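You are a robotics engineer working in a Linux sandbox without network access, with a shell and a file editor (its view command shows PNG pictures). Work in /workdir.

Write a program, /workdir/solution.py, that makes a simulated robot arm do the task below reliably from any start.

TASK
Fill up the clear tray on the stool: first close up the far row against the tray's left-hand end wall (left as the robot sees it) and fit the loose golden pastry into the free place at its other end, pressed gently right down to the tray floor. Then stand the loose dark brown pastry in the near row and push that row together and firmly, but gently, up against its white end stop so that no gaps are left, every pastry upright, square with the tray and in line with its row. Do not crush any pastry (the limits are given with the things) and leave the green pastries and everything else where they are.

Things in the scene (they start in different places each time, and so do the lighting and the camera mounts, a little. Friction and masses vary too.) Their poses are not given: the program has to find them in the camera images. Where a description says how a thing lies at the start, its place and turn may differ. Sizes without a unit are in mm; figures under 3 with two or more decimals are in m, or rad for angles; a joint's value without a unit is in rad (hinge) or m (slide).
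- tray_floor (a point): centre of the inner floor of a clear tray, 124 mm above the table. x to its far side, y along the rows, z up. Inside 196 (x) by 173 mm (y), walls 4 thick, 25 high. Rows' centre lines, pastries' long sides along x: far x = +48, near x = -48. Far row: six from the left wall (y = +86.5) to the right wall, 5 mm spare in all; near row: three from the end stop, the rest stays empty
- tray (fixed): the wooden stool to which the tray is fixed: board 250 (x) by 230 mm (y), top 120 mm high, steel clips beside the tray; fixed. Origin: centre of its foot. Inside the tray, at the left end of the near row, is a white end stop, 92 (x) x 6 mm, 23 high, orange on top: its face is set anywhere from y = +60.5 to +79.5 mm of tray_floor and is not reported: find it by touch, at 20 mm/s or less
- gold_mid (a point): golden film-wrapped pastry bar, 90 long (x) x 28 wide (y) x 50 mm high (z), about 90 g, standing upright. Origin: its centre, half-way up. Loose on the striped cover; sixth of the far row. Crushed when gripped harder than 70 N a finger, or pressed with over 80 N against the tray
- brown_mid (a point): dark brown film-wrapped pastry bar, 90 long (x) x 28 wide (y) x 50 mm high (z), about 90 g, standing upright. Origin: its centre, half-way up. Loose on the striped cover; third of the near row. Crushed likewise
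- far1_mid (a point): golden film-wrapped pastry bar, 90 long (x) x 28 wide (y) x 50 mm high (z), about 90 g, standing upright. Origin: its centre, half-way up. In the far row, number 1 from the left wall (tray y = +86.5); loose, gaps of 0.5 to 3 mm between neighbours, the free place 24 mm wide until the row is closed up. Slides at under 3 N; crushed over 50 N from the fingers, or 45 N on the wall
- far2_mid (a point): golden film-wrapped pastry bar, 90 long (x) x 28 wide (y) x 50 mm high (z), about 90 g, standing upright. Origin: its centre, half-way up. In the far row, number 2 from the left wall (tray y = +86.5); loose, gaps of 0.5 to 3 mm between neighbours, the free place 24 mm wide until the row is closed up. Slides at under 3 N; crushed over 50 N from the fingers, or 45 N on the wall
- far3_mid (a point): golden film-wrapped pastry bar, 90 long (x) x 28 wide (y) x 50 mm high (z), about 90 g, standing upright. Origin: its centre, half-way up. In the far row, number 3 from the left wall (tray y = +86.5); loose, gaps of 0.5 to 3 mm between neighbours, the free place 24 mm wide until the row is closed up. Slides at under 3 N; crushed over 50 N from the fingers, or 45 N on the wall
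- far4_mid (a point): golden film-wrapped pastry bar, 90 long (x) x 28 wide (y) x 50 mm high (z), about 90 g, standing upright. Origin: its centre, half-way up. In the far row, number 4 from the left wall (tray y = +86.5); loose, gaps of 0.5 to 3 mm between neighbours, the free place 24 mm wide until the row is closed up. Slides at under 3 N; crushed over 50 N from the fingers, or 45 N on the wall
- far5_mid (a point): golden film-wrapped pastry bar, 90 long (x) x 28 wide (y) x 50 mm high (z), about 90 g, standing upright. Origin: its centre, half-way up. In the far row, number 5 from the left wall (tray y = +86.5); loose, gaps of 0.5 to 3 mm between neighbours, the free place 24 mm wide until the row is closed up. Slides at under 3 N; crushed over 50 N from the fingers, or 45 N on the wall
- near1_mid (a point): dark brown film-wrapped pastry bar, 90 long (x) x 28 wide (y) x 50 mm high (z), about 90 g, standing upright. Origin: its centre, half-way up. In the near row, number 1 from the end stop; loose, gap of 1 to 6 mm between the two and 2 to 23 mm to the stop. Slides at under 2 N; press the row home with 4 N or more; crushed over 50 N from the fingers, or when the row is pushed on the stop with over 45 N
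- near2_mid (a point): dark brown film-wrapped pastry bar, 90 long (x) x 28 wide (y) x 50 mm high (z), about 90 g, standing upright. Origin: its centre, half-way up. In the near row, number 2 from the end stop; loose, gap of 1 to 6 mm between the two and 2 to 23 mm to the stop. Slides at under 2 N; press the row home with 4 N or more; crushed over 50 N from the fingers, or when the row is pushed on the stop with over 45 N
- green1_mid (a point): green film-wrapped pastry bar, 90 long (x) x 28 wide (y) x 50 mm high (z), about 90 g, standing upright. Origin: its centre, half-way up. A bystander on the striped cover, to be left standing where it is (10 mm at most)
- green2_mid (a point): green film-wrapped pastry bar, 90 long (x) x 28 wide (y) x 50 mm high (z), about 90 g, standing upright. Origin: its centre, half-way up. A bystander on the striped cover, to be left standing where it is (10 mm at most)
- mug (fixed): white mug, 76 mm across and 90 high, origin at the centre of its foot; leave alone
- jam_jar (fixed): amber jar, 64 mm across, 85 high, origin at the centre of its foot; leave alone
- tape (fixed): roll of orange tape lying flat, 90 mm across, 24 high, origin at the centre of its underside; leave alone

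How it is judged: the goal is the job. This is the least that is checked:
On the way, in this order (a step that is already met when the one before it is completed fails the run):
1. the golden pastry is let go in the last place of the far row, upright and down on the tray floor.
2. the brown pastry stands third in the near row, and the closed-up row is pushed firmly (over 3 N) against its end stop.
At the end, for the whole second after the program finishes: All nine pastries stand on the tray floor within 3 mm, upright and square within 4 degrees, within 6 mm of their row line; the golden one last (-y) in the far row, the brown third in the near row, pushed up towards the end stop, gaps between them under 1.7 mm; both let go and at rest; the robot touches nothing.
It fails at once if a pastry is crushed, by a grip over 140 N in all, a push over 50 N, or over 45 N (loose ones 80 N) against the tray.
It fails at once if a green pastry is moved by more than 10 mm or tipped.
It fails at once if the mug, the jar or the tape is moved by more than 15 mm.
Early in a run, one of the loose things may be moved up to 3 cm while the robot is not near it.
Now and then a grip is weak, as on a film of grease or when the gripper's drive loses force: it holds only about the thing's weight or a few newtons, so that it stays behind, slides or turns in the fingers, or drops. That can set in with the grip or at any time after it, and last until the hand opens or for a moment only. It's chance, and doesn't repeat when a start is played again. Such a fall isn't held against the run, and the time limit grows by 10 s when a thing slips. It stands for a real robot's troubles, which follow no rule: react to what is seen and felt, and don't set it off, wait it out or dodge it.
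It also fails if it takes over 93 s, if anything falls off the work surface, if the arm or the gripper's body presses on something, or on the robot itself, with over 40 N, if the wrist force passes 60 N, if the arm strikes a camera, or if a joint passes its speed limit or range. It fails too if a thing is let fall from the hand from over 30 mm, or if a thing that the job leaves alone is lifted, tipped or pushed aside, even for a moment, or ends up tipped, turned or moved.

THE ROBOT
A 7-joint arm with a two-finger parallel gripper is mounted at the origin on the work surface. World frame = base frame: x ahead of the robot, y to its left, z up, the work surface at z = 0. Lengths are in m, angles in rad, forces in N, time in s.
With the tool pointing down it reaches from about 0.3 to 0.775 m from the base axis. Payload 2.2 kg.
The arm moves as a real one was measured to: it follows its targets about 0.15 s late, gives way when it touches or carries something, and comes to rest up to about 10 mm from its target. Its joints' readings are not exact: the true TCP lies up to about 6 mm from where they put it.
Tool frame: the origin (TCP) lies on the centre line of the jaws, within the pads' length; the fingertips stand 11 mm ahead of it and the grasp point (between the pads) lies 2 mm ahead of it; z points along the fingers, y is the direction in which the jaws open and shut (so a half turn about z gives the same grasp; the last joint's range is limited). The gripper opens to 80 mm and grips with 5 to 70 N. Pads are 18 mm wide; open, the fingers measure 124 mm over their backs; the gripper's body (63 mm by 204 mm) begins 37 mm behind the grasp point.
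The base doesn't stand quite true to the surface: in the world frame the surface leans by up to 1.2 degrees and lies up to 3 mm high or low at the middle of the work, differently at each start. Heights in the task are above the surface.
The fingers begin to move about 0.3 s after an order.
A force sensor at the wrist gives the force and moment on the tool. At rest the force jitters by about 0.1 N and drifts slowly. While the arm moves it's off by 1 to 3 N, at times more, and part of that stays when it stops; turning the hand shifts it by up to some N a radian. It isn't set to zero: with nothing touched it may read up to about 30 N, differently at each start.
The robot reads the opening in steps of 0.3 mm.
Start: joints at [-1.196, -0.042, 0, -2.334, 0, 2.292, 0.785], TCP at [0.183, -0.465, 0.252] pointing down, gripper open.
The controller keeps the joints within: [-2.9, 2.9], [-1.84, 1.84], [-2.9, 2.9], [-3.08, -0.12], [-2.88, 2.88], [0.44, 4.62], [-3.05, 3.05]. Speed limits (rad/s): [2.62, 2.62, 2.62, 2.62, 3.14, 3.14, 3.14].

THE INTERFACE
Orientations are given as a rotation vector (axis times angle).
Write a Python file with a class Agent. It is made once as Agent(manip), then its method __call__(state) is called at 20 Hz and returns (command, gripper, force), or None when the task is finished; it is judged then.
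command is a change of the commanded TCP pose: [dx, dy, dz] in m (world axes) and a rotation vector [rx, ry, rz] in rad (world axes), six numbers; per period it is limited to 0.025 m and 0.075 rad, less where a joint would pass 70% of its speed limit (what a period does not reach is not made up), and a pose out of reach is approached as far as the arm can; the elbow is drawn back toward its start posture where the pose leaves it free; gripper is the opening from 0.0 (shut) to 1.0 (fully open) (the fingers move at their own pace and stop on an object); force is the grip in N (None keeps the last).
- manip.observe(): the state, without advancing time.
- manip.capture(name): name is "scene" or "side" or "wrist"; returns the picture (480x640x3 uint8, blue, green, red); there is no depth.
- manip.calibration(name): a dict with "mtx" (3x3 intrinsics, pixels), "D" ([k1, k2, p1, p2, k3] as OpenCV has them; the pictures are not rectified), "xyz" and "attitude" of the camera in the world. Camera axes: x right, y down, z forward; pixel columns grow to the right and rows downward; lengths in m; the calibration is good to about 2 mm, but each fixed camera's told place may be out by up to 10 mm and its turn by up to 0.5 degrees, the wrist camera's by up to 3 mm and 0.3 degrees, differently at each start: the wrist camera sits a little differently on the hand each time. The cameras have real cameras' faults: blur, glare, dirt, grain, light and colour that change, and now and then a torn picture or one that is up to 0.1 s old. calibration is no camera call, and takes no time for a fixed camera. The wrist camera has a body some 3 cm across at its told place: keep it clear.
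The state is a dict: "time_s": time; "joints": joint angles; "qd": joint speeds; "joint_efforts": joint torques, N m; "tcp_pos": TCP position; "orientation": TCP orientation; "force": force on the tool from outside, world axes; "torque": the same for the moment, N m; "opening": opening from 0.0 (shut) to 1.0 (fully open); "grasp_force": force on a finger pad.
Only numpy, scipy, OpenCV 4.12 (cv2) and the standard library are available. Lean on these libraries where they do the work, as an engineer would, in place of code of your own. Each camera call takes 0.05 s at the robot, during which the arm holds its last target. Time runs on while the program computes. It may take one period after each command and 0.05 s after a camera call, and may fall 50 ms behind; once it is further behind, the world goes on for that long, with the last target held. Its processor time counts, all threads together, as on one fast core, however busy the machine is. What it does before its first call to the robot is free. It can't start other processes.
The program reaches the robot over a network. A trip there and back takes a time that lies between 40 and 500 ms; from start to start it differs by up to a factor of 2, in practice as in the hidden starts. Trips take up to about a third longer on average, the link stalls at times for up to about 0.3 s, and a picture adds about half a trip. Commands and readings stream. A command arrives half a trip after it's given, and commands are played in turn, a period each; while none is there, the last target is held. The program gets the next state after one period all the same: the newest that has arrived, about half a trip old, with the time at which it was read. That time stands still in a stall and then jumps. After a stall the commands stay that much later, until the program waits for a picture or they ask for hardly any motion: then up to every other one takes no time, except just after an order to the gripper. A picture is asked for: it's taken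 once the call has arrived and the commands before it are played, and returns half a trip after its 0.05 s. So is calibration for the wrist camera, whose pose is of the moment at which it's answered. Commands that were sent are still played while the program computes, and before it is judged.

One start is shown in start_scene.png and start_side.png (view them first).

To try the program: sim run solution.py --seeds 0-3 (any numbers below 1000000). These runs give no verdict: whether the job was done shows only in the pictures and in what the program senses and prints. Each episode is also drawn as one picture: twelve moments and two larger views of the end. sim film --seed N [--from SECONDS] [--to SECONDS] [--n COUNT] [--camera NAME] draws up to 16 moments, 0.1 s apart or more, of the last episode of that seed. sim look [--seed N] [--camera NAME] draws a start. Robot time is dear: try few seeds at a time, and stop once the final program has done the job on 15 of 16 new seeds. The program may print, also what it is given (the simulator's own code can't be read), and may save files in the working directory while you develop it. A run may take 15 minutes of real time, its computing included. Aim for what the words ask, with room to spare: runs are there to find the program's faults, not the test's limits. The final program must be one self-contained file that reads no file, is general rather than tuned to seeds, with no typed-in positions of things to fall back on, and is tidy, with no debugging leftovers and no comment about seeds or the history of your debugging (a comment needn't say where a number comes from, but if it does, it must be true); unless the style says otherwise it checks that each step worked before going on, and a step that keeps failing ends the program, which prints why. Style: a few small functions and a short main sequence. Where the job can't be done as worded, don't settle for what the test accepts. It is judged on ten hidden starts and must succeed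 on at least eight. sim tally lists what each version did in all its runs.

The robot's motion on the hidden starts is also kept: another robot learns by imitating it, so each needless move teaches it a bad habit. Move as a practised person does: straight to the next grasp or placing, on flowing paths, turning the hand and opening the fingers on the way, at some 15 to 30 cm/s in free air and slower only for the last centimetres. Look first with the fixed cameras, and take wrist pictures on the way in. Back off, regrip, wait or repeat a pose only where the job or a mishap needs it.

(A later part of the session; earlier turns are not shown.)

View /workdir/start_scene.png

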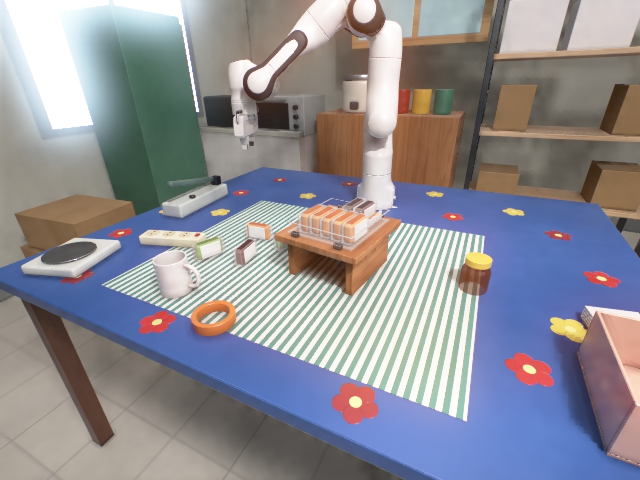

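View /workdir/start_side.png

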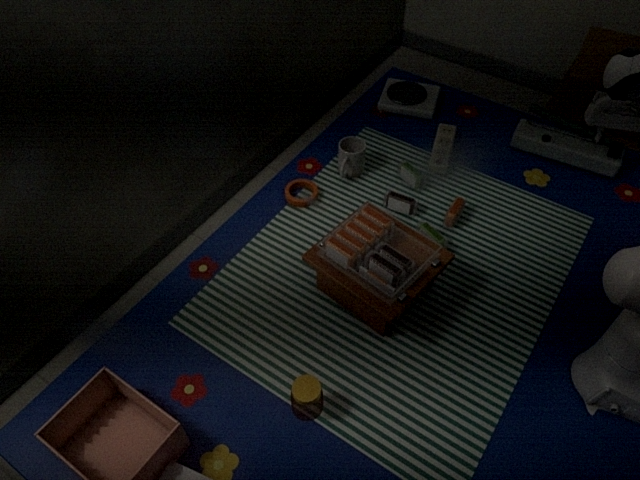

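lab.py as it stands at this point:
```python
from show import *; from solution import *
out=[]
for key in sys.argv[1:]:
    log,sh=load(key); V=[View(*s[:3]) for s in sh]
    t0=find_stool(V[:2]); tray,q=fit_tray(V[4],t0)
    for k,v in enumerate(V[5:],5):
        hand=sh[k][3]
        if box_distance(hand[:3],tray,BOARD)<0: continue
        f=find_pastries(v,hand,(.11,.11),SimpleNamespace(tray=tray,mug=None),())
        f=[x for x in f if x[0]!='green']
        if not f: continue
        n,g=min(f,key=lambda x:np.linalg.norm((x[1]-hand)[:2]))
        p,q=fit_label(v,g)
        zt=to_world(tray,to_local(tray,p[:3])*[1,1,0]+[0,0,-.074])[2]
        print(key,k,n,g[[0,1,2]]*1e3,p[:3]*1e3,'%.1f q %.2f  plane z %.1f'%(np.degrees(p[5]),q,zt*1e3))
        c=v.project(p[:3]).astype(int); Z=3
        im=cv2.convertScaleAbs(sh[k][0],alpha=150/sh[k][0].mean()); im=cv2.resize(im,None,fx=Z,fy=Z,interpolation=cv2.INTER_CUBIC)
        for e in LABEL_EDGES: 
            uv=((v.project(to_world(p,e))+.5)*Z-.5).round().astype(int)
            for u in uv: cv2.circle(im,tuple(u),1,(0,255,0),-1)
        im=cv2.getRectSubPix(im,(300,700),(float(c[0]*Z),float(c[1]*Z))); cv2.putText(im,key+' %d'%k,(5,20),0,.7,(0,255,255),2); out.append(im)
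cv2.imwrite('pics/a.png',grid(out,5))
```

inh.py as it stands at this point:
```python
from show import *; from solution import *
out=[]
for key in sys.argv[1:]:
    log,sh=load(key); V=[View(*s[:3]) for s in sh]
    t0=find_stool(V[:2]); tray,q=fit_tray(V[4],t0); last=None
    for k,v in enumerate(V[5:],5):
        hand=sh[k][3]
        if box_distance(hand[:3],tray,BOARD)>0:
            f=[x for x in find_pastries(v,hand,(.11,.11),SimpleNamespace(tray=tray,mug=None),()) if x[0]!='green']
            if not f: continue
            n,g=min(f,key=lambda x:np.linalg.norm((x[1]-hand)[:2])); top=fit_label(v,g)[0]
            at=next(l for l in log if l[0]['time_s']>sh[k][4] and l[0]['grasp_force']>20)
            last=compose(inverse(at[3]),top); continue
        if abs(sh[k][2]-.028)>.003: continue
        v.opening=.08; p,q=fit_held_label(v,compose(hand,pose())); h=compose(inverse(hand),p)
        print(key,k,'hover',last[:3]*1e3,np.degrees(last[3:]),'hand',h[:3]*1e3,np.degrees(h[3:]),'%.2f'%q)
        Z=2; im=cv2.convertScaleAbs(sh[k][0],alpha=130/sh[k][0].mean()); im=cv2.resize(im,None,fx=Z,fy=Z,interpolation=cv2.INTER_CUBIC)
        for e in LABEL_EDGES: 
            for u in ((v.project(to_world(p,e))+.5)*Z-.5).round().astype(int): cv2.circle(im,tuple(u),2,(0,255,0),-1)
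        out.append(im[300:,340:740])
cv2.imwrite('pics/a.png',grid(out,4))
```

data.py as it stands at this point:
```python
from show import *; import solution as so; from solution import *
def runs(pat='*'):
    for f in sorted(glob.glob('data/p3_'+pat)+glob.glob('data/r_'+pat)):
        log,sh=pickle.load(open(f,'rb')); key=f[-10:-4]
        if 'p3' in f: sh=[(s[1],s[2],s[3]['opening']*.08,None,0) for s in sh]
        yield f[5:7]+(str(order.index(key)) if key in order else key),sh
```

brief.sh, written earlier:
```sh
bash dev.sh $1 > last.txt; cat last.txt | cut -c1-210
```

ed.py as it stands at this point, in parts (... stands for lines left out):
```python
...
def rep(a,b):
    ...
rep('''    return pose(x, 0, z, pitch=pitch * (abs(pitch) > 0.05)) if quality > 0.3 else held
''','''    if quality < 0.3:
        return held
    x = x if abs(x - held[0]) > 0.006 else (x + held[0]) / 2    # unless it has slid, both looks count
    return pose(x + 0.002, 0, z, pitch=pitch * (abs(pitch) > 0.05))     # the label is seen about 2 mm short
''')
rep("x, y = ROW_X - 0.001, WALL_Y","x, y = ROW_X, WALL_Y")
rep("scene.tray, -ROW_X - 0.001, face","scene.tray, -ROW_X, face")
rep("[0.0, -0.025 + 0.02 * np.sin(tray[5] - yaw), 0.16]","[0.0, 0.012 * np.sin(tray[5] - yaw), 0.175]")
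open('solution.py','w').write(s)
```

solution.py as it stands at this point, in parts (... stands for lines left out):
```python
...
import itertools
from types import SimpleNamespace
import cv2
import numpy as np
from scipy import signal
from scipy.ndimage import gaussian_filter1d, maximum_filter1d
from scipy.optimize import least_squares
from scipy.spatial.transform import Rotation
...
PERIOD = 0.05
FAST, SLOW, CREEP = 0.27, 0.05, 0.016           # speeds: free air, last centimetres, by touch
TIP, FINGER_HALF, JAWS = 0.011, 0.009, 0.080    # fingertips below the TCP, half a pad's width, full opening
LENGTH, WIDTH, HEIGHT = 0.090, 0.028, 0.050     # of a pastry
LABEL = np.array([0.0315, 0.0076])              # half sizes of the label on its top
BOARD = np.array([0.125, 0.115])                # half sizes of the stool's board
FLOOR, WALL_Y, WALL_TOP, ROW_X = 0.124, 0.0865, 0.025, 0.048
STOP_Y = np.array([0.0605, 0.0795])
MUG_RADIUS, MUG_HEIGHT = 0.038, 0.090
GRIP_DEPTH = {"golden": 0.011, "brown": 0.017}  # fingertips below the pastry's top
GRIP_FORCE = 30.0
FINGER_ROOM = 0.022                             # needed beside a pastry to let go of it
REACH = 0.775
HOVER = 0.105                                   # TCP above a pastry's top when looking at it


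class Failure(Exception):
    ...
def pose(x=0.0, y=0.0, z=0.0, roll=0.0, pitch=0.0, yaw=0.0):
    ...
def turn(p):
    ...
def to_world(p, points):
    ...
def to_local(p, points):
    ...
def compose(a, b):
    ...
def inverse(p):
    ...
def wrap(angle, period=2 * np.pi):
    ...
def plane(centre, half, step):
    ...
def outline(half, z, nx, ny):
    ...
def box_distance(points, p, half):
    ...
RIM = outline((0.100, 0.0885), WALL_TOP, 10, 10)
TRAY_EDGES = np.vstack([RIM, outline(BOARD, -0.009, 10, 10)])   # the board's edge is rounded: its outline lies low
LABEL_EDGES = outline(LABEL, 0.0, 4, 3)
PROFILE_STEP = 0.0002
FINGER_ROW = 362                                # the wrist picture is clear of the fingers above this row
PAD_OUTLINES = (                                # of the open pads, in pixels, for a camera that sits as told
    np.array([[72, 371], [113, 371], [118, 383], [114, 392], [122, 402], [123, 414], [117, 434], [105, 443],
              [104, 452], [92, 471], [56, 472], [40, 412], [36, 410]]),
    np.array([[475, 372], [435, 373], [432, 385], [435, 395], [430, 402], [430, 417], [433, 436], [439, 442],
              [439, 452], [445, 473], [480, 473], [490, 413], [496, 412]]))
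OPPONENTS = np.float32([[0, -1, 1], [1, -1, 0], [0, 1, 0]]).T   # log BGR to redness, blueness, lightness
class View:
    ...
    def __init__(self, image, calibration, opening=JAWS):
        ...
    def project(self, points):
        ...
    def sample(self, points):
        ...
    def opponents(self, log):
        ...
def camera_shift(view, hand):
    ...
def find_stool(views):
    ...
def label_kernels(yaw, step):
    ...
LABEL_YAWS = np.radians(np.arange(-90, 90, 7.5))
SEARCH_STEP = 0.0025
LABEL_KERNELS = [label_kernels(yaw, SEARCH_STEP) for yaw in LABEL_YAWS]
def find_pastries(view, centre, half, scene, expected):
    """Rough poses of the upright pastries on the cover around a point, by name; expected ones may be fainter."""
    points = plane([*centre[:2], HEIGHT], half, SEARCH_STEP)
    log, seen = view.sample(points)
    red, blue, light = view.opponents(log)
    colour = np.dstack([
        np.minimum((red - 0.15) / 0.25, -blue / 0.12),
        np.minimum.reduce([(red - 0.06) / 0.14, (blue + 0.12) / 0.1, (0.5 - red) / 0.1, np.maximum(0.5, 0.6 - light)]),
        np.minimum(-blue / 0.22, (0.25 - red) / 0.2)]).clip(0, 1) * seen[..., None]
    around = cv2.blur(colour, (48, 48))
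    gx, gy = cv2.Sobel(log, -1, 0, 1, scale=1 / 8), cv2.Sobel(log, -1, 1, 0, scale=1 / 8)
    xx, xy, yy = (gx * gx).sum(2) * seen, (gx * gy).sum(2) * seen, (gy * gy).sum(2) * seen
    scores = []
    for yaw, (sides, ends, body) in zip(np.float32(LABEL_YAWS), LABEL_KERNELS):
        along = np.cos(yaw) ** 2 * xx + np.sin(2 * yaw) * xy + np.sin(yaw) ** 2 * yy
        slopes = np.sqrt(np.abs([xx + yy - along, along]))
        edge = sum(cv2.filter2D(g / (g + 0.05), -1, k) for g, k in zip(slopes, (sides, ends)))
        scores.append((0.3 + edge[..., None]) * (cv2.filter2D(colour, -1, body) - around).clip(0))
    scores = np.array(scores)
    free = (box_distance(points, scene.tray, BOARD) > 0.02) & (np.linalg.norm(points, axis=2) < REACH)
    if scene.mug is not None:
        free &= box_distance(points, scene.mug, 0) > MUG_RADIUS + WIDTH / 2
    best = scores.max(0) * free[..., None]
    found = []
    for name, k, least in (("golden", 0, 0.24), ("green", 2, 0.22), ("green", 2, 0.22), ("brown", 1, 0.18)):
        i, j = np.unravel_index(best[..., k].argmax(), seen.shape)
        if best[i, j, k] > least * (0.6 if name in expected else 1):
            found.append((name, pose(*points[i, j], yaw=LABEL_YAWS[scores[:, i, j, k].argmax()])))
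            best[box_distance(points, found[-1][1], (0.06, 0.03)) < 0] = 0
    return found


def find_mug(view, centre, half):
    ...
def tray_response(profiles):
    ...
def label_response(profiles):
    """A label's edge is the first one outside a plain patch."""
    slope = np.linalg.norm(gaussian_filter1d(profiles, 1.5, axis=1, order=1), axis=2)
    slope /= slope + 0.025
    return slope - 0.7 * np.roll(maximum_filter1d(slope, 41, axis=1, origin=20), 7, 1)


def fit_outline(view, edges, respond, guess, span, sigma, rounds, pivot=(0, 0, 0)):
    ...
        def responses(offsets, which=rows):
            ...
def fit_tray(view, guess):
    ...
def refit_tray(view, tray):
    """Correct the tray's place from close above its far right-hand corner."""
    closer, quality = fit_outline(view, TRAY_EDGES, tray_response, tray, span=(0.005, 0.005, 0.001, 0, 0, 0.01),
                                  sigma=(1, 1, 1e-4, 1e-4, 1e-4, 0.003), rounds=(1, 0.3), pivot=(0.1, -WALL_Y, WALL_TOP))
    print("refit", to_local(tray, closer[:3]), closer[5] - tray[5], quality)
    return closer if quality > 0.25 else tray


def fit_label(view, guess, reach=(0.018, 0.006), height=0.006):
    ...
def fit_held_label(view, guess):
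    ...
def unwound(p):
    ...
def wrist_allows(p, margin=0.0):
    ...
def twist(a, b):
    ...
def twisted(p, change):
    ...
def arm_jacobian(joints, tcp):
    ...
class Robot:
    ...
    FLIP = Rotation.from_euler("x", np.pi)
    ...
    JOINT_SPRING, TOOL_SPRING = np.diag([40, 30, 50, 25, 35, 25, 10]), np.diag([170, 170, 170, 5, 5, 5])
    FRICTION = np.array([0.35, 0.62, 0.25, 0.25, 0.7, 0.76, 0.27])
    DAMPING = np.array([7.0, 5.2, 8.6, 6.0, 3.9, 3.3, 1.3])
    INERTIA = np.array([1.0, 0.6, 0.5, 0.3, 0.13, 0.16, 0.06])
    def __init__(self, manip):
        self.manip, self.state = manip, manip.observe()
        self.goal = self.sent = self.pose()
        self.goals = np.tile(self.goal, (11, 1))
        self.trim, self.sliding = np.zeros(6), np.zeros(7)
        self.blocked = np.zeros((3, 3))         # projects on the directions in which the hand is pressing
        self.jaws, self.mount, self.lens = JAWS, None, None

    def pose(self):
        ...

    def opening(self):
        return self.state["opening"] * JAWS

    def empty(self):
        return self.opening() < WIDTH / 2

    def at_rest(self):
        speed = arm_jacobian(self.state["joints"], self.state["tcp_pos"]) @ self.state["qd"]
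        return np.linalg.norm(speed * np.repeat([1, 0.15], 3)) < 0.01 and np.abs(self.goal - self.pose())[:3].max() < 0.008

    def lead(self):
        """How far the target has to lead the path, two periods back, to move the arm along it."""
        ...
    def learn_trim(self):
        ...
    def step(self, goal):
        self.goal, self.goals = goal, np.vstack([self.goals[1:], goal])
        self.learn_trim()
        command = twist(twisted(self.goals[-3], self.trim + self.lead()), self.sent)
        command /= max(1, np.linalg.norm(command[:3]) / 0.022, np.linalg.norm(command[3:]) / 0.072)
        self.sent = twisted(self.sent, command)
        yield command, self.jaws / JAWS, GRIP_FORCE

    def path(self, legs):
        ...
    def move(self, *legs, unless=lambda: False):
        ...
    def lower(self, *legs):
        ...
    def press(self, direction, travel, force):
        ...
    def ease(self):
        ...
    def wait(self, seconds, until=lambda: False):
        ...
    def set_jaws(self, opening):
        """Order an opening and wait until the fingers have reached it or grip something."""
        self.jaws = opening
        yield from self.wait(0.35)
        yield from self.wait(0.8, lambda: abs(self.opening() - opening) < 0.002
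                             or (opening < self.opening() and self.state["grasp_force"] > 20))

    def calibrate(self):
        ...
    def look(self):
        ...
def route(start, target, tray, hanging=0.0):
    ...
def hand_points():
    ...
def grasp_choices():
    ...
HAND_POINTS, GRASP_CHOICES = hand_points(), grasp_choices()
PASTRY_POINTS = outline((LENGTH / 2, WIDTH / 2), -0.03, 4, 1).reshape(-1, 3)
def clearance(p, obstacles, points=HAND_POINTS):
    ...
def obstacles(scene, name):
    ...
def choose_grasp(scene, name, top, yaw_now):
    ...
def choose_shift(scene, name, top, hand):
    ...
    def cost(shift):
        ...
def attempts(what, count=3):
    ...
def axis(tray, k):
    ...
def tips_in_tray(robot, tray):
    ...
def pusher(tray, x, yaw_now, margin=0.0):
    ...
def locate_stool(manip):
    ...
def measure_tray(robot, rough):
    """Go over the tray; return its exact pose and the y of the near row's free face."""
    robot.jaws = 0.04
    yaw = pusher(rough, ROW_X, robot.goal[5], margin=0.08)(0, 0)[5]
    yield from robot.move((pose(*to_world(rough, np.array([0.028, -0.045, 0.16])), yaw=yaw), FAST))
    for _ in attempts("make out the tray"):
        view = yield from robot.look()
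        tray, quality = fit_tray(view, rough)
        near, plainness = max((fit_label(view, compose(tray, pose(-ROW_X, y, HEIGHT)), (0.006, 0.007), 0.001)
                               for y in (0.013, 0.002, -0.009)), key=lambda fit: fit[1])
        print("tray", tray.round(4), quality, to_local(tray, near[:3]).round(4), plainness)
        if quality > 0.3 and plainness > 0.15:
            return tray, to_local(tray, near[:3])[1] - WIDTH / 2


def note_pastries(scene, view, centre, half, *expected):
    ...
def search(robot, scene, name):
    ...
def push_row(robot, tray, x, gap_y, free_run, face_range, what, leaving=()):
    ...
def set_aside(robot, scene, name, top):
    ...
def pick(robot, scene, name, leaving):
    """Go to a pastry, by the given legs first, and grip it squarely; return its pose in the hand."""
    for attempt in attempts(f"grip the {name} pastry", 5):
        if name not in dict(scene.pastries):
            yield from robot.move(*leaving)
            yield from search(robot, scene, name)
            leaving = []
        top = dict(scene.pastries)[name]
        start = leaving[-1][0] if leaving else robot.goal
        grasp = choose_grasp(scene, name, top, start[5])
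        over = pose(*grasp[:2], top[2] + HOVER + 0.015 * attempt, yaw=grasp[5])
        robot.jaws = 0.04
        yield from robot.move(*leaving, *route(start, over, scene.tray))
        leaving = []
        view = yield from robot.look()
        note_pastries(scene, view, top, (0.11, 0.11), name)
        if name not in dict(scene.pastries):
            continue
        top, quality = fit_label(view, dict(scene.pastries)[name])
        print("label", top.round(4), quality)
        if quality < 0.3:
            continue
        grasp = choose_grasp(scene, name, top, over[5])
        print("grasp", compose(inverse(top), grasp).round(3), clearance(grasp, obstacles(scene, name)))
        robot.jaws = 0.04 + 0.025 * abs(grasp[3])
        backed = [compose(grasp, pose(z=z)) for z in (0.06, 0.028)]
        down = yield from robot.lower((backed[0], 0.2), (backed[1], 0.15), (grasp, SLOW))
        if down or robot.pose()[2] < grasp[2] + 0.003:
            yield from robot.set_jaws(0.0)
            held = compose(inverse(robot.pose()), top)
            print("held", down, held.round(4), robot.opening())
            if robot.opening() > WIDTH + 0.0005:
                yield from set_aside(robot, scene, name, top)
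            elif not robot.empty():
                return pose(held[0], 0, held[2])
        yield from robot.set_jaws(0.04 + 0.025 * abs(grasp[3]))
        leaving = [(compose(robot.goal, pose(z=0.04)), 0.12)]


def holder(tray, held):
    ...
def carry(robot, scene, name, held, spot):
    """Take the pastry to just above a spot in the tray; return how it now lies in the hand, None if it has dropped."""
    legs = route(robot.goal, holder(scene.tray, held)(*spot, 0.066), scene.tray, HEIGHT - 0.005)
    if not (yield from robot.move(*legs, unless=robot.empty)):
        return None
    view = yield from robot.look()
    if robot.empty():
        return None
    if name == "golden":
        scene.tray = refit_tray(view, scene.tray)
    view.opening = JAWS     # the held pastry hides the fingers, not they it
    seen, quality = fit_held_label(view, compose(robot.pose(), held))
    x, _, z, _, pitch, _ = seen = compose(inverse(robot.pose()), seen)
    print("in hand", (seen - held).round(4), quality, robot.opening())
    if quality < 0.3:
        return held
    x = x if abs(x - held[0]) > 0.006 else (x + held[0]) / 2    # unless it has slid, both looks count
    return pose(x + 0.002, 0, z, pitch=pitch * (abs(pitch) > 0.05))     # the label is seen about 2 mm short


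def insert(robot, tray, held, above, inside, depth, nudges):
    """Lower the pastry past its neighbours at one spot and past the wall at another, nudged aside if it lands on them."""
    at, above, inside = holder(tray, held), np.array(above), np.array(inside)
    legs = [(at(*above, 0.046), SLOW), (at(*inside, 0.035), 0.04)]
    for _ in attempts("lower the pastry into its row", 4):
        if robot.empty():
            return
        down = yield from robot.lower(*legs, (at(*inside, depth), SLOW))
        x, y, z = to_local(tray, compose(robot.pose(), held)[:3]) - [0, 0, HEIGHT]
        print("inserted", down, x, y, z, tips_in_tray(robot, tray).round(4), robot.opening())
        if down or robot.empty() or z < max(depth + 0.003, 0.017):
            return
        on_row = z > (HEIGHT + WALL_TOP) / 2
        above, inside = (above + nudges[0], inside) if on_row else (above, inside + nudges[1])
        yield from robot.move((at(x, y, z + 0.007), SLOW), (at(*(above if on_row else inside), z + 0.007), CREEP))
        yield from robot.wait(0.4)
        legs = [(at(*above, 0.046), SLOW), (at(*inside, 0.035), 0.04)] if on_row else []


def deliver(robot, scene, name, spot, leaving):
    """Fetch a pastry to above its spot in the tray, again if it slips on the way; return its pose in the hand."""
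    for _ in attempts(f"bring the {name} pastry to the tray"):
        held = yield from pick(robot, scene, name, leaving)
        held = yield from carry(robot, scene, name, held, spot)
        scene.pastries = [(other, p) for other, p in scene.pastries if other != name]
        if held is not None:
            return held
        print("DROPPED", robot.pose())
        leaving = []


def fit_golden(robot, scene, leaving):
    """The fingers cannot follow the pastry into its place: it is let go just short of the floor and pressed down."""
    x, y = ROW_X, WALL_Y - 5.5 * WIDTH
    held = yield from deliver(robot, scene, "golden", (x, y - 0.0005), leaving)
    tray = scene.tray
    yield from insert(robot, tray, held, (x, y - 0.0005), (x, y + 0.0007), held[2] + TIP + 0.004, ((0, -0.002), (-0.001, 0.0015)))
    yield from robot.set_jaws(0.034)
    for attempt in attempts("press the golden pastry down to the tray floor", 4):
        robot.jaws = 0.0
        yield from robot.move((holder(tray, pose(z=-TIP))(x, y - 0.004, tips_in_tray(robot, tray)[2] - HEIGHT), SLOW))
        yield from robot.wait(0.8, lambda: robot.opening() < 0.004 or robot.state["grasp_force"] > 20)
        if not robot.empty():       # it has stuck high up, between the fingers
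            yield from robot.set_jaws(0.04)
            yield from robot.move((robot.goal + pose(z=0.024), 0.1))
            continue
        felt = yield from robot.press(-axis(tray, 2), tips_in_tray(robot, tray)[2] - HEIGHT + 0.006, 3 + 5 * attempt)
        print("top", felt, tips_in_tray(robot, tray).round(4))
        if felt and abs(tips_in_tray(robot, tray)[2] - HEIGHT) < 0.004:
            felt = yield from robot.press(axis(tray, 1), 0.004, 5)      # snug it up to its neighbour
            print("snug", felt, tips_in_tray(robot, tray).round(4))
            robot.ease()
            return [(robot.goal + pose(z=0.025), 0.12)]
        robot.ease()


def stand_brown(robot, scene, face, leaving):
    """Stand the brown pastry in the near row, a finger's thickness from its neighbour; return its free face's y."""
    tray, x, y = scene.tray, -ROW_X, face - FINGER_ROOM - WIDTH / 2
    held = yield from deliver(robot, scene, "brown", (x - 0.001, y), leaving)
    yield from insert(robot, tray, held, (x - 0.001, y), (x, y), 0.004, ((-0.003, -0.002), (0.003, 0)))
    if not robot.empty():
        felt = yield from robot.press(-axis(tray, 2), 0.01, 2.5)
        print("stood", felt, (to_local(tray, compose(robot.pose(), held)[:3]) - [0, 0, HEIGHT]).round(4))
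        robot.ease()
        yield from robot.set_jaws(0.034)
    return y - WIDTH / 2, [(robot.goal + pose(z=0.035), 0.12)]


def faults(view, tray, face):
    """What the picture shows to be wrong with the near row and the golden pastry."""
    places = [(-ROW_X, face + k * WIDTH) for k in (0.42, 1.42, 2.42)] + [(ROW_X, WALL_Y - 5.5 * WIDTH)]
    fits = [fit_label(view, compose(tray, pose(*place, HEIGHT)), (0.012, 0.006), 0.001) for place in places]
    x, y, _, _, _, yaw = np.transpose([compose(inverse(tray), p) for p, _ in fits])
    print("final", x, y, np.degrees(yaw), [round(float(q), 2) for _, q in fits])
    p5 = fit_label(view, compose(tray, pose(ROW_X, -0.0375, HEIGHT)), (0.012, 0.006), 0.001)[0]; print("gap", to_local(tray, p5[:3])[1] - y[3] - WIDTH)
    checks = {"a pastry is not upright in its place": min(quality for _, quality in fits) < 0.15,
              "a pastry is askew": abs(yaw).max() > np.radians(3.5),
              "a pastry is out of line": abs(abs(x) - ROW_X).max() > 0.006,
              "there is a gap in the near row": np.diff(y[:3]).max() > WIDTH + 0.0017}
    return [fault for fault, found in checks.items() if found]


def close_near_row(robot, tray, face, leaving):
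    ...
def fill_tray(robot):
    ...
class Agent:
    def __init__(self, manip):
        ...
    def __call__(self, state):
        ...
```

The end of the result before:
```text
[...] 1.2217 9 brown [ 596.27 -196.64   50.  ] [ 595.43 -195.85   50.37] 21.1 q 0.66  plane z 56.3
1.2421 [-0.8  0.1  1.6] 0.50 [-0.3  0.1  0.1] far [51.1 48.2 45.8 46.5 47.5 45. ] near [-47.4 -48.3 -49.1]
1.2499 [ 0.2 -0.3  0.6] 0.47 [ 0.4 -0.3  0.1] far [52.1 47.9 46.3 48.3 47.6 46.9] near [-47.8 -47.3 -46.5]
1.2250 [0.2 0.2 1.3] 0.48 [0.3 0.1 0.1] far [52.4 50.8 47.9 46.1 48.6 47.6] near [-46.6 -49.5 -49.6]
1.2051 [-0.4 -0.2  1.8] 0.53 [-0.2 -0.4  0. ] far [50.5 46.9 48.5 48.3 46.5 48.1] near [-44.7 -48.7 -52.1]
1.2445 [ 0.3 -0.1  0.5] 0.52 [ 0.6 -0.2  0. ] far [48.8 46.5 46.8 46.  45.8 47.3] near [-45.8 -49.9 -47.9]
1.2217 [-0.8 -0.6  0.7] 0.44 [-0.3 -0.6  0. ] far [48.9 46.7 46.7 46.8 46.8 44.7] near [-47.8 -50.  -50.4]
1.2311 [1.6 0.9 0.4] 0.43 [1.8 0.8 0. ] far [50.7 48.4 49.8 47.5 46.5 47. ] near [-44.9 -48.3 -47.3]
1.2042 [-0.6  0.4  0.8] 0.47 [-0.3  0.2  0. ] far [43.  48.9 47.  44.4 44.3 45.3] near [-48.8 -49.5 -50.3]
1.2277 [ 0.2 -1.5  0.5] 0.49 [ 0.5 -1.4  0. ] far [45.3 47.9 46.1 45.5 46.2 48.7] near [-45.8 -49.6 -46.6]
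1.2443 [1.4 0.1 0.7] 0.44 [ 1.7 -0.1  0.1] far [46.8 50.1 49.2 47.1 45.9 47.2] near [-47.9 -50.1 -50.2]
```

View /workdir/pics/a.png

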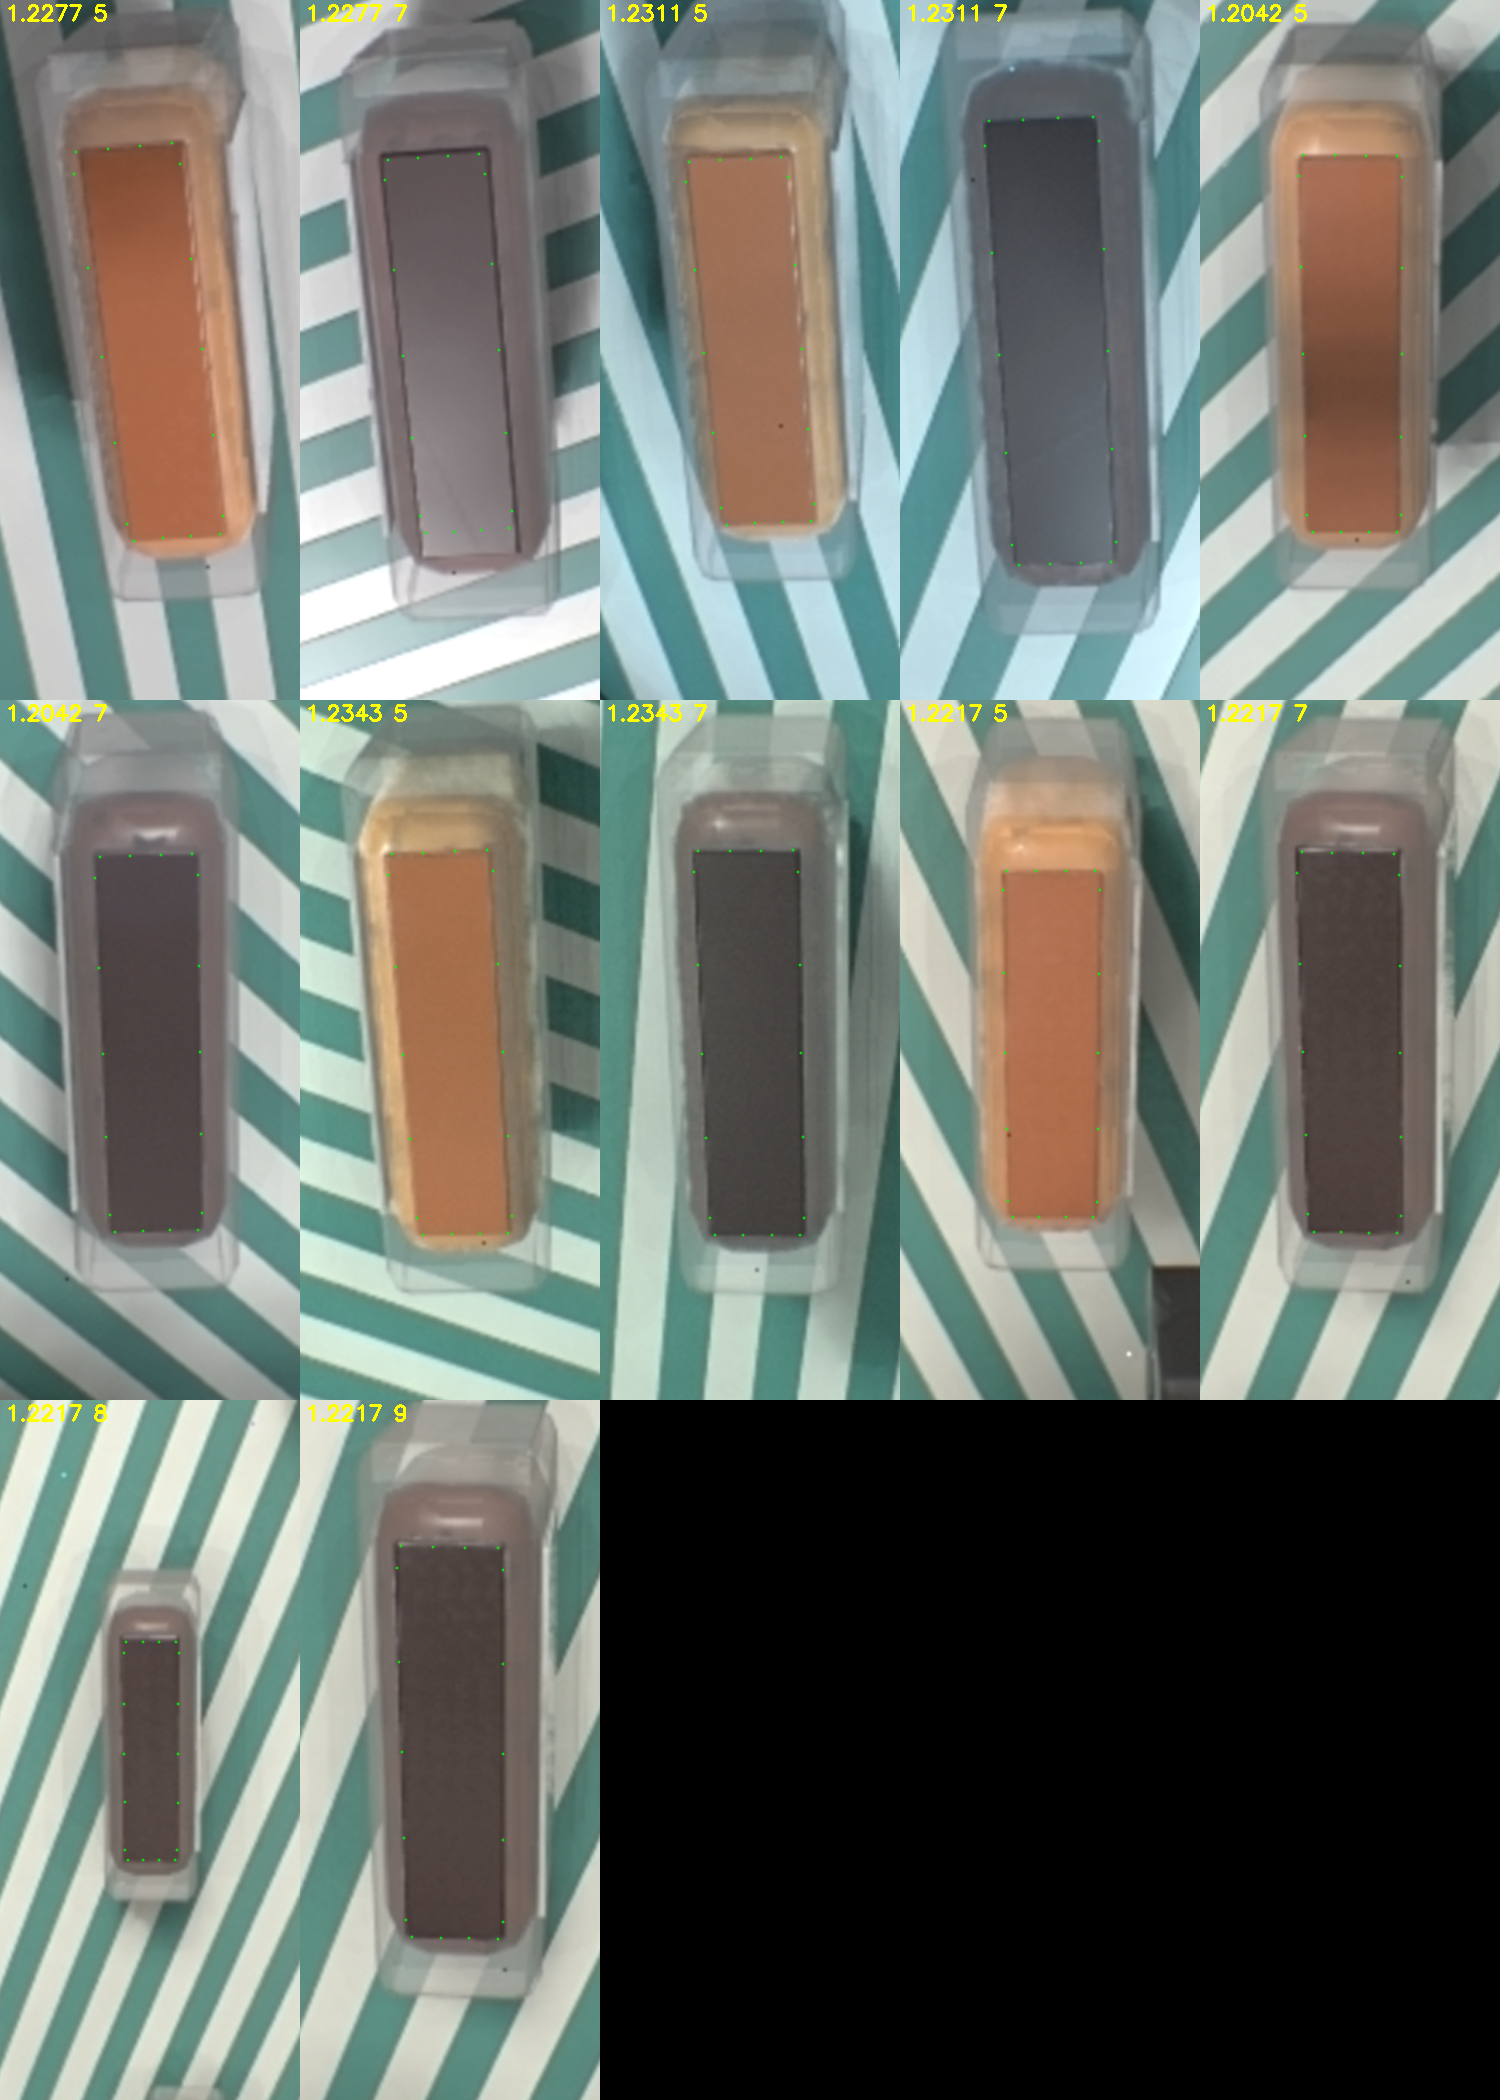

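```bash
cd /workdir && cat > ed.py <<'E'
s=open('solution.py').read()
def rep(a,b):
    global s
    assert s.count(a)==1,a
    s=s.replace(a,b)
rep('''    """A label's edge is the first one outside a plain patch."""''','''    """A label's edge is the first one outside a plain patch; its bevel blurs it by some tenths of a millimetre."""''')
rep("    return slope - 0.7 * np.roll(maximum_filter1d(slope, 41, axis=1, origin=20), 7, 1)",
    "    first = slope - 0.7 * np.roll(maximum_filter1d(slope, 41, axis=1, origin=20), 7, 1)\n    return 0.3 * first + 0.7 * maximum_filter1d(first, 5, axis=1)")
rep('("green", 2, 0.22), ("green", 2, 0.22)','("green", 2, 0.17), ("green", 2, 0.17)')
rep('''        near, plainness = max((fit_label(view, compose(tray, pose(-ROW_X, y, HEIGHT)), (0.006, 0.007), 0.001)
                               for y in (0.013, 0.002, -0.009)), key=lambda fit: fit[1])
''','''        second = STOP_Y.mean() - NEAR_GAPS - 1.5 * WIDTH
        near, plainness = fit_label(view, compose(tray, pose(-ROW_X, second, HEIGHT)), (0.006, 0.009), 0.001)
''')
rep("STOP_Y = np.array([0.0605, 0.0795])\n","STOP_Y = np.array([0.0605, 0.0795])\nNEAR_GAPS = 0.016                               # in the near row at the start, on average\n")
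rep("self.jaws, self.mount, self.lens = JAWS, None, None","self.jaws, self.grip, self.mount, self.lens = JAWS, FIRM_GRIP, None, None")
rep("self.jaws / JAWS, GRIP_FORCE","self.jaws / JAWS, self.grip")
rep("GRIP_FORCE = 30.0","FIRM_GRIP, LIGHT_GRIP = 30.0, 8.0")
rep('''        yield from self.wait(0.8, lambda: abs(self.opening() - opening) < 0.002
                             or (opening < self.opening() and self.state["grasp_force"] > 20))
''','''        yield from self.wait(0.8, self.jaws_done)
''')
rep('''    def at_rest(self):''','''    def jaws_done(self):
        gap = self.opening() - self.jaws
        return abs(gap) < 0.002 or (gap > 0 and self.state["grasp_force"] > 0.7 * self.grip)

    def at_rest(self):''')
rep('''robot.wait(0.8, lambda: robot.opening() < 0.004 or robot.state["grasp_force"] > 20)''','robot.wait(0.8, robot.jaws_done)')
rep('''        robot.jaws = 0.04 + 0.025 * abs(grasp[3])
''','''        robot.jaws, robot.grip = 0.04 + 0.025 * abs(grasp[3]), FIRM_GRIP
''')
rep('''    legs = [(at(*above, 0.046), SLOW), (at(*inside, 0.035), 0.04)]
    for''','''    legs, robot.grip = [(at(*above, 0.046), SLOW), (at(*inside, 0.035), 0.04)], LIGHT_GRIP
    for''')
rep('''    if not (yield from robot.move(*legs, unless=robot.empty)):
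        return None
    view = yield from robot.look()
    if robot.empty():
        return None
''','''    if not (yield from robot.move(*legs, unless=robot.empty)):
        return None
    view = yield from robot.look()
    if robot.empty():       # it has dropped straight into its place, if the checks that follow bear that out
        return held
''')
rep('''        held = yield from carry(robot, scene, name, held, spot)
        scene.pastries = [(other, p) for other, p in scene.pastries if other != name]
''','''        held = yield from carry(robot, scene, name, held, spot)
        scene.pastries = [(other, p) for other, p in scene.pastries     # it may have stayed behind
                          if other != name or np.linalg.norm((p - robot.pose())[:2]) < 0.05]
''')
rep("scene.tray, -ROW_X, face","scene.tray, -ROW_X - 0.001, face")
rep('''    places = [(-ROW_X, face''','''    tray = refit_tray(view, tray)
    places = [(-ROW_X, face''')
rep("from close above its far right-hand corner","from a picture taken above it")
open('solution.py','w').write(s)
E
python3 ed.py; python3 lab.py 1.2277 1.2311 1.2042 1.2343 1.2217 1.2499 1.2051 21 1| cut -c1-90; python3 inh.py 1.2277 1.2311 1.2042 1.2445 1.2499; cat > t4.py <<'E'
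from data import *
np.set_printoptions(precision=1,suppress=True,linewidth=170)
for name,sh in runs():
    V=[View(*s[:2]) for s in sh[:2]]; t0=find_stool(V); v=View(*sh[4][:3]); tray,q=fit_tray(v,t0)
    p,q2=fit_label(v, compose(tray, pose(-ROW_X, .012, HEIGHT)), (0.006, 0.009), 0.001); print(name,'%.2f'%q,to_local(tray,p[:3])*1e3,'%.2f'%q2,end=' | ')
E
python3 t4.py
```

```text
1.2277 5 golden [ 365.44 -234.5    50.  ] [ 368.12 -233.48   56.08] -1.3 q 0.49  plane z 5
1.2277 7 brown [ 578.95 -120.65   50.  ] [ 581.49 -120.56   55.49] 71.9 q 0.46  plane z 57
1.2311 5 golden [ 660.49 -190.85   50.  ] [ 663.12 -190.7    56.2 ] -11.0 q 0.44  plane z 
1.2311 7 brown [ 549.34 -114.56   50.  ] [ 550.19 -114.61   58.6 ] 24.0 q 0.57  plane z 55
1.2042 5 golden [ 372.27 -319.68   50.  ] [ 372.76 -320.1    48.2 ] 43.8 q 0.59  plane z 5
1.2042 7 brown [ 524.21 -210.61   50.  ] [ 523.82 -211.23   46.52] -44.7 q 0.70  plane z 5
1.2343 5 golden [ 597.51 -230.83   50.  ] [ 597.56 -230.38   51.25] -65.5 q 0.51  plane z 
1.2343 7 brown [ 526.02 -314.45   50.  ] [ 526.03 -314.27   52.1 ] 7.4 q 0.67  plane z 52.
1.2217 5 golden [420.5 -78.8  50. ] [420.99 -78.78  47.27] -21.4 q 0.51  plane z 54.1
1.2217 7 brown [ 594.89 -193.86   50.  ] [ 593.58 -193.44   49.77] 21.1 q 0.68  plane z 56
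1.2217 8 brown [ 595.58 -199.91   50.  ] [ 593.   -201.34   41.74] 20.6 q 0.56  plane z 56
1.2217 9 brown [ 596.27 -196.64   50.  ] [ 595.47 -195.87   50.4 ] 21.1 q 0.67  plane z 56
1.2499 5 golden [ 526.33 -193.39   50.  ] [ 525.7  -192.07   50.97] -87.8 q 0.52  plane z 
1.2499 7 brown [ 583.94 -308.72   50.  ] [ 583.99 -307.3    46.41] 25.4 q 0.51  plane z 54
1.2051 5 golden [ 507.87 -250.15   50.  ] [ 508.84 -249.21   47.57] -58.5 q 0.48  plane z 
1.2051 7 brown [ 517.2  -148.63   50.  ] [ 516.84 -147.33   44.81] 72.9 q 0.61  plane z 51
1.2051 8 brown [ 515.2  -152.79   50.  ] [ 515.79 -147.92   44.08] 72.7 q 0.53  plane z 51
1.2051 9 brown [ 515.81 -153.21   50.  ] [ 516.46 -148.11   43.69] 72.3 q 0.48  plane z 51
21 5 golden [ 517.38 -157.94   50.  ] [ 516.41 -160.18   54.52] 83.6 q 0.47  plane z 59.3
21 7 brown [ 697.01 -242.23   50.  ] [ 697.89 -241.02   56.34] 48.9 q 0.70  plane z 59.7
1 5 golden [ 570.36 -312.72   50.  ] [ 573.92 -311.3    57.13] 49.2 q 0.52  plane z 57.1
1 7 brown [499.87 -80.65  50.  ] [498.78 -81.79  54.98] -42.6 q 0.44  plane z 56.2
1.2277 6 hover [-0.01  0.03  0.06] [-0.08 -0.08 -0.02] hand [-1.63  0.65 -2.14] [-0.    0.04 -0.33] 0.63
1.2277 8 hover [14.53 -0.72 17.31] [ 0.03 -0.11  0.16] hand [16.67  0.87 15.06] [ 0.   -1.17 -0.1 ] 0.73
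1.2311 6 hover [-0.38 -0.03  0.62] [ 0.08 -0.06  0.01] hand [-0.12  0.52  2.99] [-0.01 -0.02 -0.31] 0.66
1.2311 8 hover [ 0.09 -0.18  5.7 ] [-0.18  0.04 -0.2 ] hand [-2.13  0.73  1.64] [-0.   -0.05 -0.35] 0.75
1.2042 6 hover [ 0.19 -0.16  0.01] [  -0.11    0.21 -179.86] hand [-3.23  0.12 -3.05] [-0.   -0.12  0.05] 0.60
1.2042 8 hover [-0.11  0.02  4.19] [-0.04 -0.09 -0.52] hand [-2.02  0.25  6.19] [ 0.   -0.8   0.15] 0.76
1.2445 6 hover [-0.23  0.38 -0.66] [ -0.1    0.06 179.86] hand [-3.07 -0.22  2.72] [ 0.   -0.    0.01] 0.64
1.2445 8 hover [ 0.16 -0.41  4.4 ] [-0.31 -0.15 -0.03] hand [-4.53  0.58  0.75] [0.   0.1  0.44] 0.59
1.2499 6 hover [ 0.24 -0.23 -1.88] [-0.   -0.19  0.15] hand [-4.26  0.11 -3.98] [-0.    0.73  0.23] 0.66
1.2499 8 hover [0.35 0.16 5.66] [ 0.02 -0.22 -1.61] hand [4.04 0.08 3.76] [-0.    0.21 -0.32] 0.72
p37 0.44 [-49.7  10.9  49.7] 0.46 | p311 0.49 [-47.6  11.7  49.5] 0.49 | p315 0.48 [-50.   13.5  48.2] 0.62 | p312 0.47 [-48.8  11.2  49.8] 0.39 | p321 0.46 [-48.4  12.1  49.5] 0.62 | p34 0.49 [-49.4  11.4  49.9] 0.44 | p319 0.46 [-49.9  12.5  48.4] 0.62 | p38 0.49 [-47.8  12.2  49.9] 0.54 | r_1.2042 0.42 [-49.   12.4  49.7] 0.47 | r_1.2051 0.55 [-47.9  11.2  49.2] 0.43 | r_1.2110 0.47 [-50.3  10.5  49. ] 0.47 | r_15 0.44 [-50.8  11.9  49.8] 0.48 | r_12 0.48 [-50.1  11.3  50. ] 0.39 | r_0 0.43 [-49.   12.   49.9] 0.47 | r_1.2217 0.48 [-48.2  11.3  50. ] 0.46 | r_1.2250 0.51 [-48.3  12.   49.8] 0.43 | r_21 0.57 [-48.8  12.2  48. ] 0.68 | r_1.2277 0.52 [-49.1  12.4  49.5] 0.68 | r_1 0.52 [-48.8  12.8  49.6] 0.41 | r_1.2311 0.49 [-48.2  12.4  49.7] 0.47 | r_1.2343 0.47 [-50.   11.5  50. ] 0.34 | r_1.2421 0.47 [-47.2  12.5  49.7] 0.56 | r_1.2443 0.46 [-48.3  13.2  49.6] 0.58 | r_1.2445 0.51 [-49.1  12.2  49.7] 0.46 | r_1.2461 0.47 [-47.8  12.1  49.7] 0.59 | r_1.2499 0.48 [-47.2  13.2  48.4] 0.60 | r_1.2559 0.44 [-48.8  11.   48.4] 0.56 |
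```

```bash
cd /workdir && bash brief.sh 112,114,115,116,117,118 | grep -v -e label -e "held True" -e refit -e "down True" -e " tray " -e "\[('" 
```

```text
seed 112: ran (40.73 s, 0.7 s of it while the program computed)
  peaks: {'wrist_N': 10.88, 'joint_speed': 0.31}
  printed:
    9.18 pushed True -0.0488
    12.07 grasp [ 0.  0. -0. -0.  0.  0.] 0.0356
    17.03 in hand [-0.0037  0.0002 -0.0002  0.0002 -0.0129  0.0079] 0.6468 0.0276
    17.03 DIP 7.8926 27.6343
    18.53 inserted True 0.0477 -0.0675 0.0158 [ 0.0474 -0.0676  0.0554] 0.0276
    20.18 top True [ 0.0483 -0.0723  0.0506]
    20.68 snug False [ 0.0475 -0.068   0.0506]
    23.15 grasp [ 0.    -0.    -0.006  0.     0.    -0.   ] 0.0289
    28.36 in hand [ 0.0015  0.0001  0.0023 -0.     -0.0023  0.0091] 0.6813 0.0276
    28.36 DIP 7.9028 27.9314
    30.16 inserted True -0.0494 -0.0395 0.0049 [-0.052  -0.0395  0.0358] 0.0279
    30.76 stood True [-0.0487 -0.0392 -0.0007]
    37.26 pushed True -0.0144
    39.27 final [-0.0485 -0.0508 -0.0518  0.0489] [-0.0032  0.0245  0.0519 -0.0669] [0.2306 1.129  0.205  0.1808] [0.66, 0.46, 0.53, 0.49]
    39.27 gap 0.0003
    39.27 key 1.2343
seed 114: ran (56.84 s, 1.12 s of it while the program computed)
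  peaks: {'wrist_N': 10.57, 'joint_speed': 0.69}
  printed:
    9.03 pushed True -0.0493
    11.65 grasp [ 0.024 -0.006 -0.009  0.62   0.    -0.   ] 0.0027
    14.55 aside [-0.035  -0.0606  0.      0.      0.      0.    ]
    18.87 grasp [ 0. -0. -0. -0.  0. -0.] 0.0238
    21.12 DIP 22.4562 27.6343
    21.92 DROPPED [ 0.3875 -0.1701  0.133  -0.0471  0.0181 -0.8637]
    23.03 grasp [-0. -0.  0.  0.  0.  0.] 0.0289
    28.30 in hand [-0.0044 -0.0001 -0.      0.0002  0.0025  0.0152] 0.5555 0.0276
    28.30 DIP 7.8713 27.9314
    29.85 inserted True 0.0475 -0.0669 0.0132 [ 0.0472 -0.0674  0.0539] 0.0276
    31.55 top True [ 0.0475 -0.0731  0.0507]
    31.95 snug False [ 0.0483 -0.0681  0.0508]
    34.07 grasp [ 0.012 -0.003 -0.01   0.3    0.    -0.   ] 0.0056
    36.34 aside [ 0.0225 -0.039   0.      0.      0.      0.    ]
    40.00 grasp [ 0.    -0.    -0.006 -0.     0.     0.   ] 0.0181
    44.72 in hand [ 0.     -0.0007  0.0026  0.0001  0.0015  0.004 ] 0.6048 0.0276
    44.72 DIP 7.844 27.9314
    46.47 inserted True -0.0481 -0.0401 0.0038 [-0.0507 -0.0411  0.0343] 0.0279
    46.82 stood True [-0.049  -0.0392  0.0001]
    53.52 pushed True -0.0078
    55.38 final [-0.051  -0.0513 -0.0505  0.0487] [ 0.0032  0.0311  0.0582 -0.069 ] [-0.229   0.12   -0.2502 -0.5547] [0.62, 0.44, 0.38, 0.5]
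    55.38 gap 0.0019
    55.38 key 1.2308
seed 115: ran (40.25 s, 0.68 s of it while the program computed)
  peaks: {'wrist_N': 12.39, 'joint_speed': 0.4}
  printed:
    9.46 pushed True -0.049
    12.55 grasp [ 0.  0.  0. -0.  0. -0.] 0.0164
    17.67 in hand [-0.0029 -0.0002  0.0001 -0.     -0.0123  0.0004] 0.6067 0.0276
    17.67 DIP 7.8908 27.6343
    19.17 inserted True 0.0475 -0.0675 0.0165 [ 0.0466 -0.0675  0.0557] 0.0276
    20.97 top True [ 0.0481 -0.0713  0.0496]
    21.42 snug False [ 0.0486 -0.067   0.0496]
    23.43 grasp [-0.    -0.    -0.006 -0.     0.    -0.   ] 0.0321
    28.30 in hand [-0.002  -0.0004  0.0005  0.     -0.0063 -0.0003] 0.707 0.0276
    28.30 DIP 7.9195 27.9314
    30.10 inserted True -0.0496 -0.0378 0.0053 [-0.0504 -0.0377  0.0395] 0.0279
    30.60 stood True [-0.0491 -0.0377  0.0006]
    36.85 pushed True -0.0162
    38.80 final [-0.0493 -0.0496 -0.0461  0.0483] [-0.0051  0.0236  0.0511 -0.0657] [-0.2538 -0.2117  0.0641 -0.0001] [0.65, 0.59, 0.67, 0.42]
    38.80 gap 0.0001
    38.80 key 1.2459
seed 116: ran (41.14 s, 0.7 s of it while the program computed)
  peaks: {'wrist_N': 11.51, 'joint_speed': 0.39}
  printed:
    9.43 pushed True -0.048
    12.32 grasp [ 0.  0. -0. -0.  0. -0.] 0.0349
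    17.85 in hand [-0.0025  0.0002  0.0013  0.      0.0072  0.0031] 0.641 0.0276
    17.90 DIP 7.9829 27.9314
    19.40 inserted True 0.0477 -0.0674 0.015 [ 0.0467 -0.0674  0.0542] 0.0279
    21.20 top True [ 0.0478 -0.0718  0.05  ]
    21.60 snug True [ 0.0479 -0.0709  0.05  ]
    24.07 grasp [-0.     0.    -0.006  0.     0.     0.   ] 0.0308
    27.52 DIP 22.3832 27.6343
    29.15 in hand [-0.0003  0.0004 -0.0013 -0.     -0.0061 -0.0019] 0.7183 0.0276
    30.85 inserted True -0.0494 -0.0391 0.0052 [-0.0511 -0.0391  0.0406] 0.0276
    31.55 stood True [-0.0487 -0.0388 -0.0026]
    37.85 pushed True -0.0151
    39.67 final [-0.047  -0.0486 -0.05    0.0465] [-0.0043  0.0234  0.0516 -0.0668] [-0.7369 -1.3452 -0.0332  0.4581] [0.6, 0.62, 0.56, 0.52]
    39.67 gap 0.0001
    39.67 key 1.2397
seed 117: ran (42.82 s, 0.68 s of it while the program computed)
  peaks: {'wrist_N': 10.31, 'joint_speed': 0.52}
  printed:
    9.35 pushed True -0.049
    12.39 grasp [ 0.     0.     0.     0.     0.    -3.142] 0.0355
    17.56 in hand [-0.005   0.     -0.0032 -0.0002  0.0094 -0.005 ] 0.5514 0.0276
    17.56 DIP 7.8624 27.6343
    19.06 inserted True 0.0477 -0.0671 0.0118 [ 0.0479 -0.0671  0.055 ] 0.0276
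    20.81 top True [ 0.0483 -0.072   0.0493]
    21.26 snug False [ 0.0477 -0.0669  0.0493]
    23.93 grasp [-0.     0.    -0.006  0.     0.     0.   ] 0.0274
    29.04 in hand [ 0.003  -0.0003  0.0008  0.0001 -0.0113  0.0099] 0.7186 0.0276
    29.04 DIP 7.9023 27.9314
    30.79 inserted True -0.0493 -0.037 0.0051 [-0.0527 -0.0371  0.0369] 0.0279
    31.39 stood True [-0.0488 -0.0365 -0.0002]
    34.89 down False -0.064 0.018
    39.49 pushed True -0.0134
    41.36 final [-0.0471 -0.0504 -0.0503  0.0432] [-0.0036  0.0249  0.0528 -0.0681] [0.1485 0.0915 0.3515 0.0036] [0.57, 0.66, 0.65, 0.44]
    41.36 gap 0.0003
    41.36 key 1.2308
seed 118: ran (39.89 s, 0.7 s of it while the program computed)
  peaks: {'wrist_N': 10.71, 'joint_speed': 0.31}
  printed:
    8.86 pushed True -0.0492
    11.66 grasp [ 0.  0.  0. -0.  0.  0.] 0.0123
    16.68 in hand [-0.0022  0.0001  0.0007 -0.0001 -0.007   0.0013] 0.6584 0.0276
    16.68 DIP 7.8741 27.9314
    18.18 inserted True 0.0478 -0.0672 0.0163 [ 0.0466 -0.0673  0.0543] 0.0279
    20.02 top True [ 0.0477 -0.0718  0.0495]
    20.43 snug True [ 0.0478 -0.0713  0.0494]
    22.69 grasp [ 0.012  0.    -0.006 -0.     0.     0.   ] 0.0071
    28.27 in hand [ 0.0002 -0.0003  0.0025 -0.0001 -0.0071 -0.0015] 0.6272 0.0276
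    28.27 DIP 7.8724 27.9314
    30.02 inserted True -0.0494 -0.0375 0.005 [-0.0395 -0.0376  0.0363] 0.0279
    30.52 stood True [-0.0492 -0.0371 -0.0012]
    36.57 pushed True -0.0198
    38.43 final [-0.0491 -0.0499 -0.048   0.0445] [-0.0091  0.0186  0.0464 -0.0676] [0.2069 0.208  0.0804 0.1914] [0.49, 0.37, 0.26, 0.45]
    38.43 gap -0.0001
    38.43 key 1.2152
6 run
```

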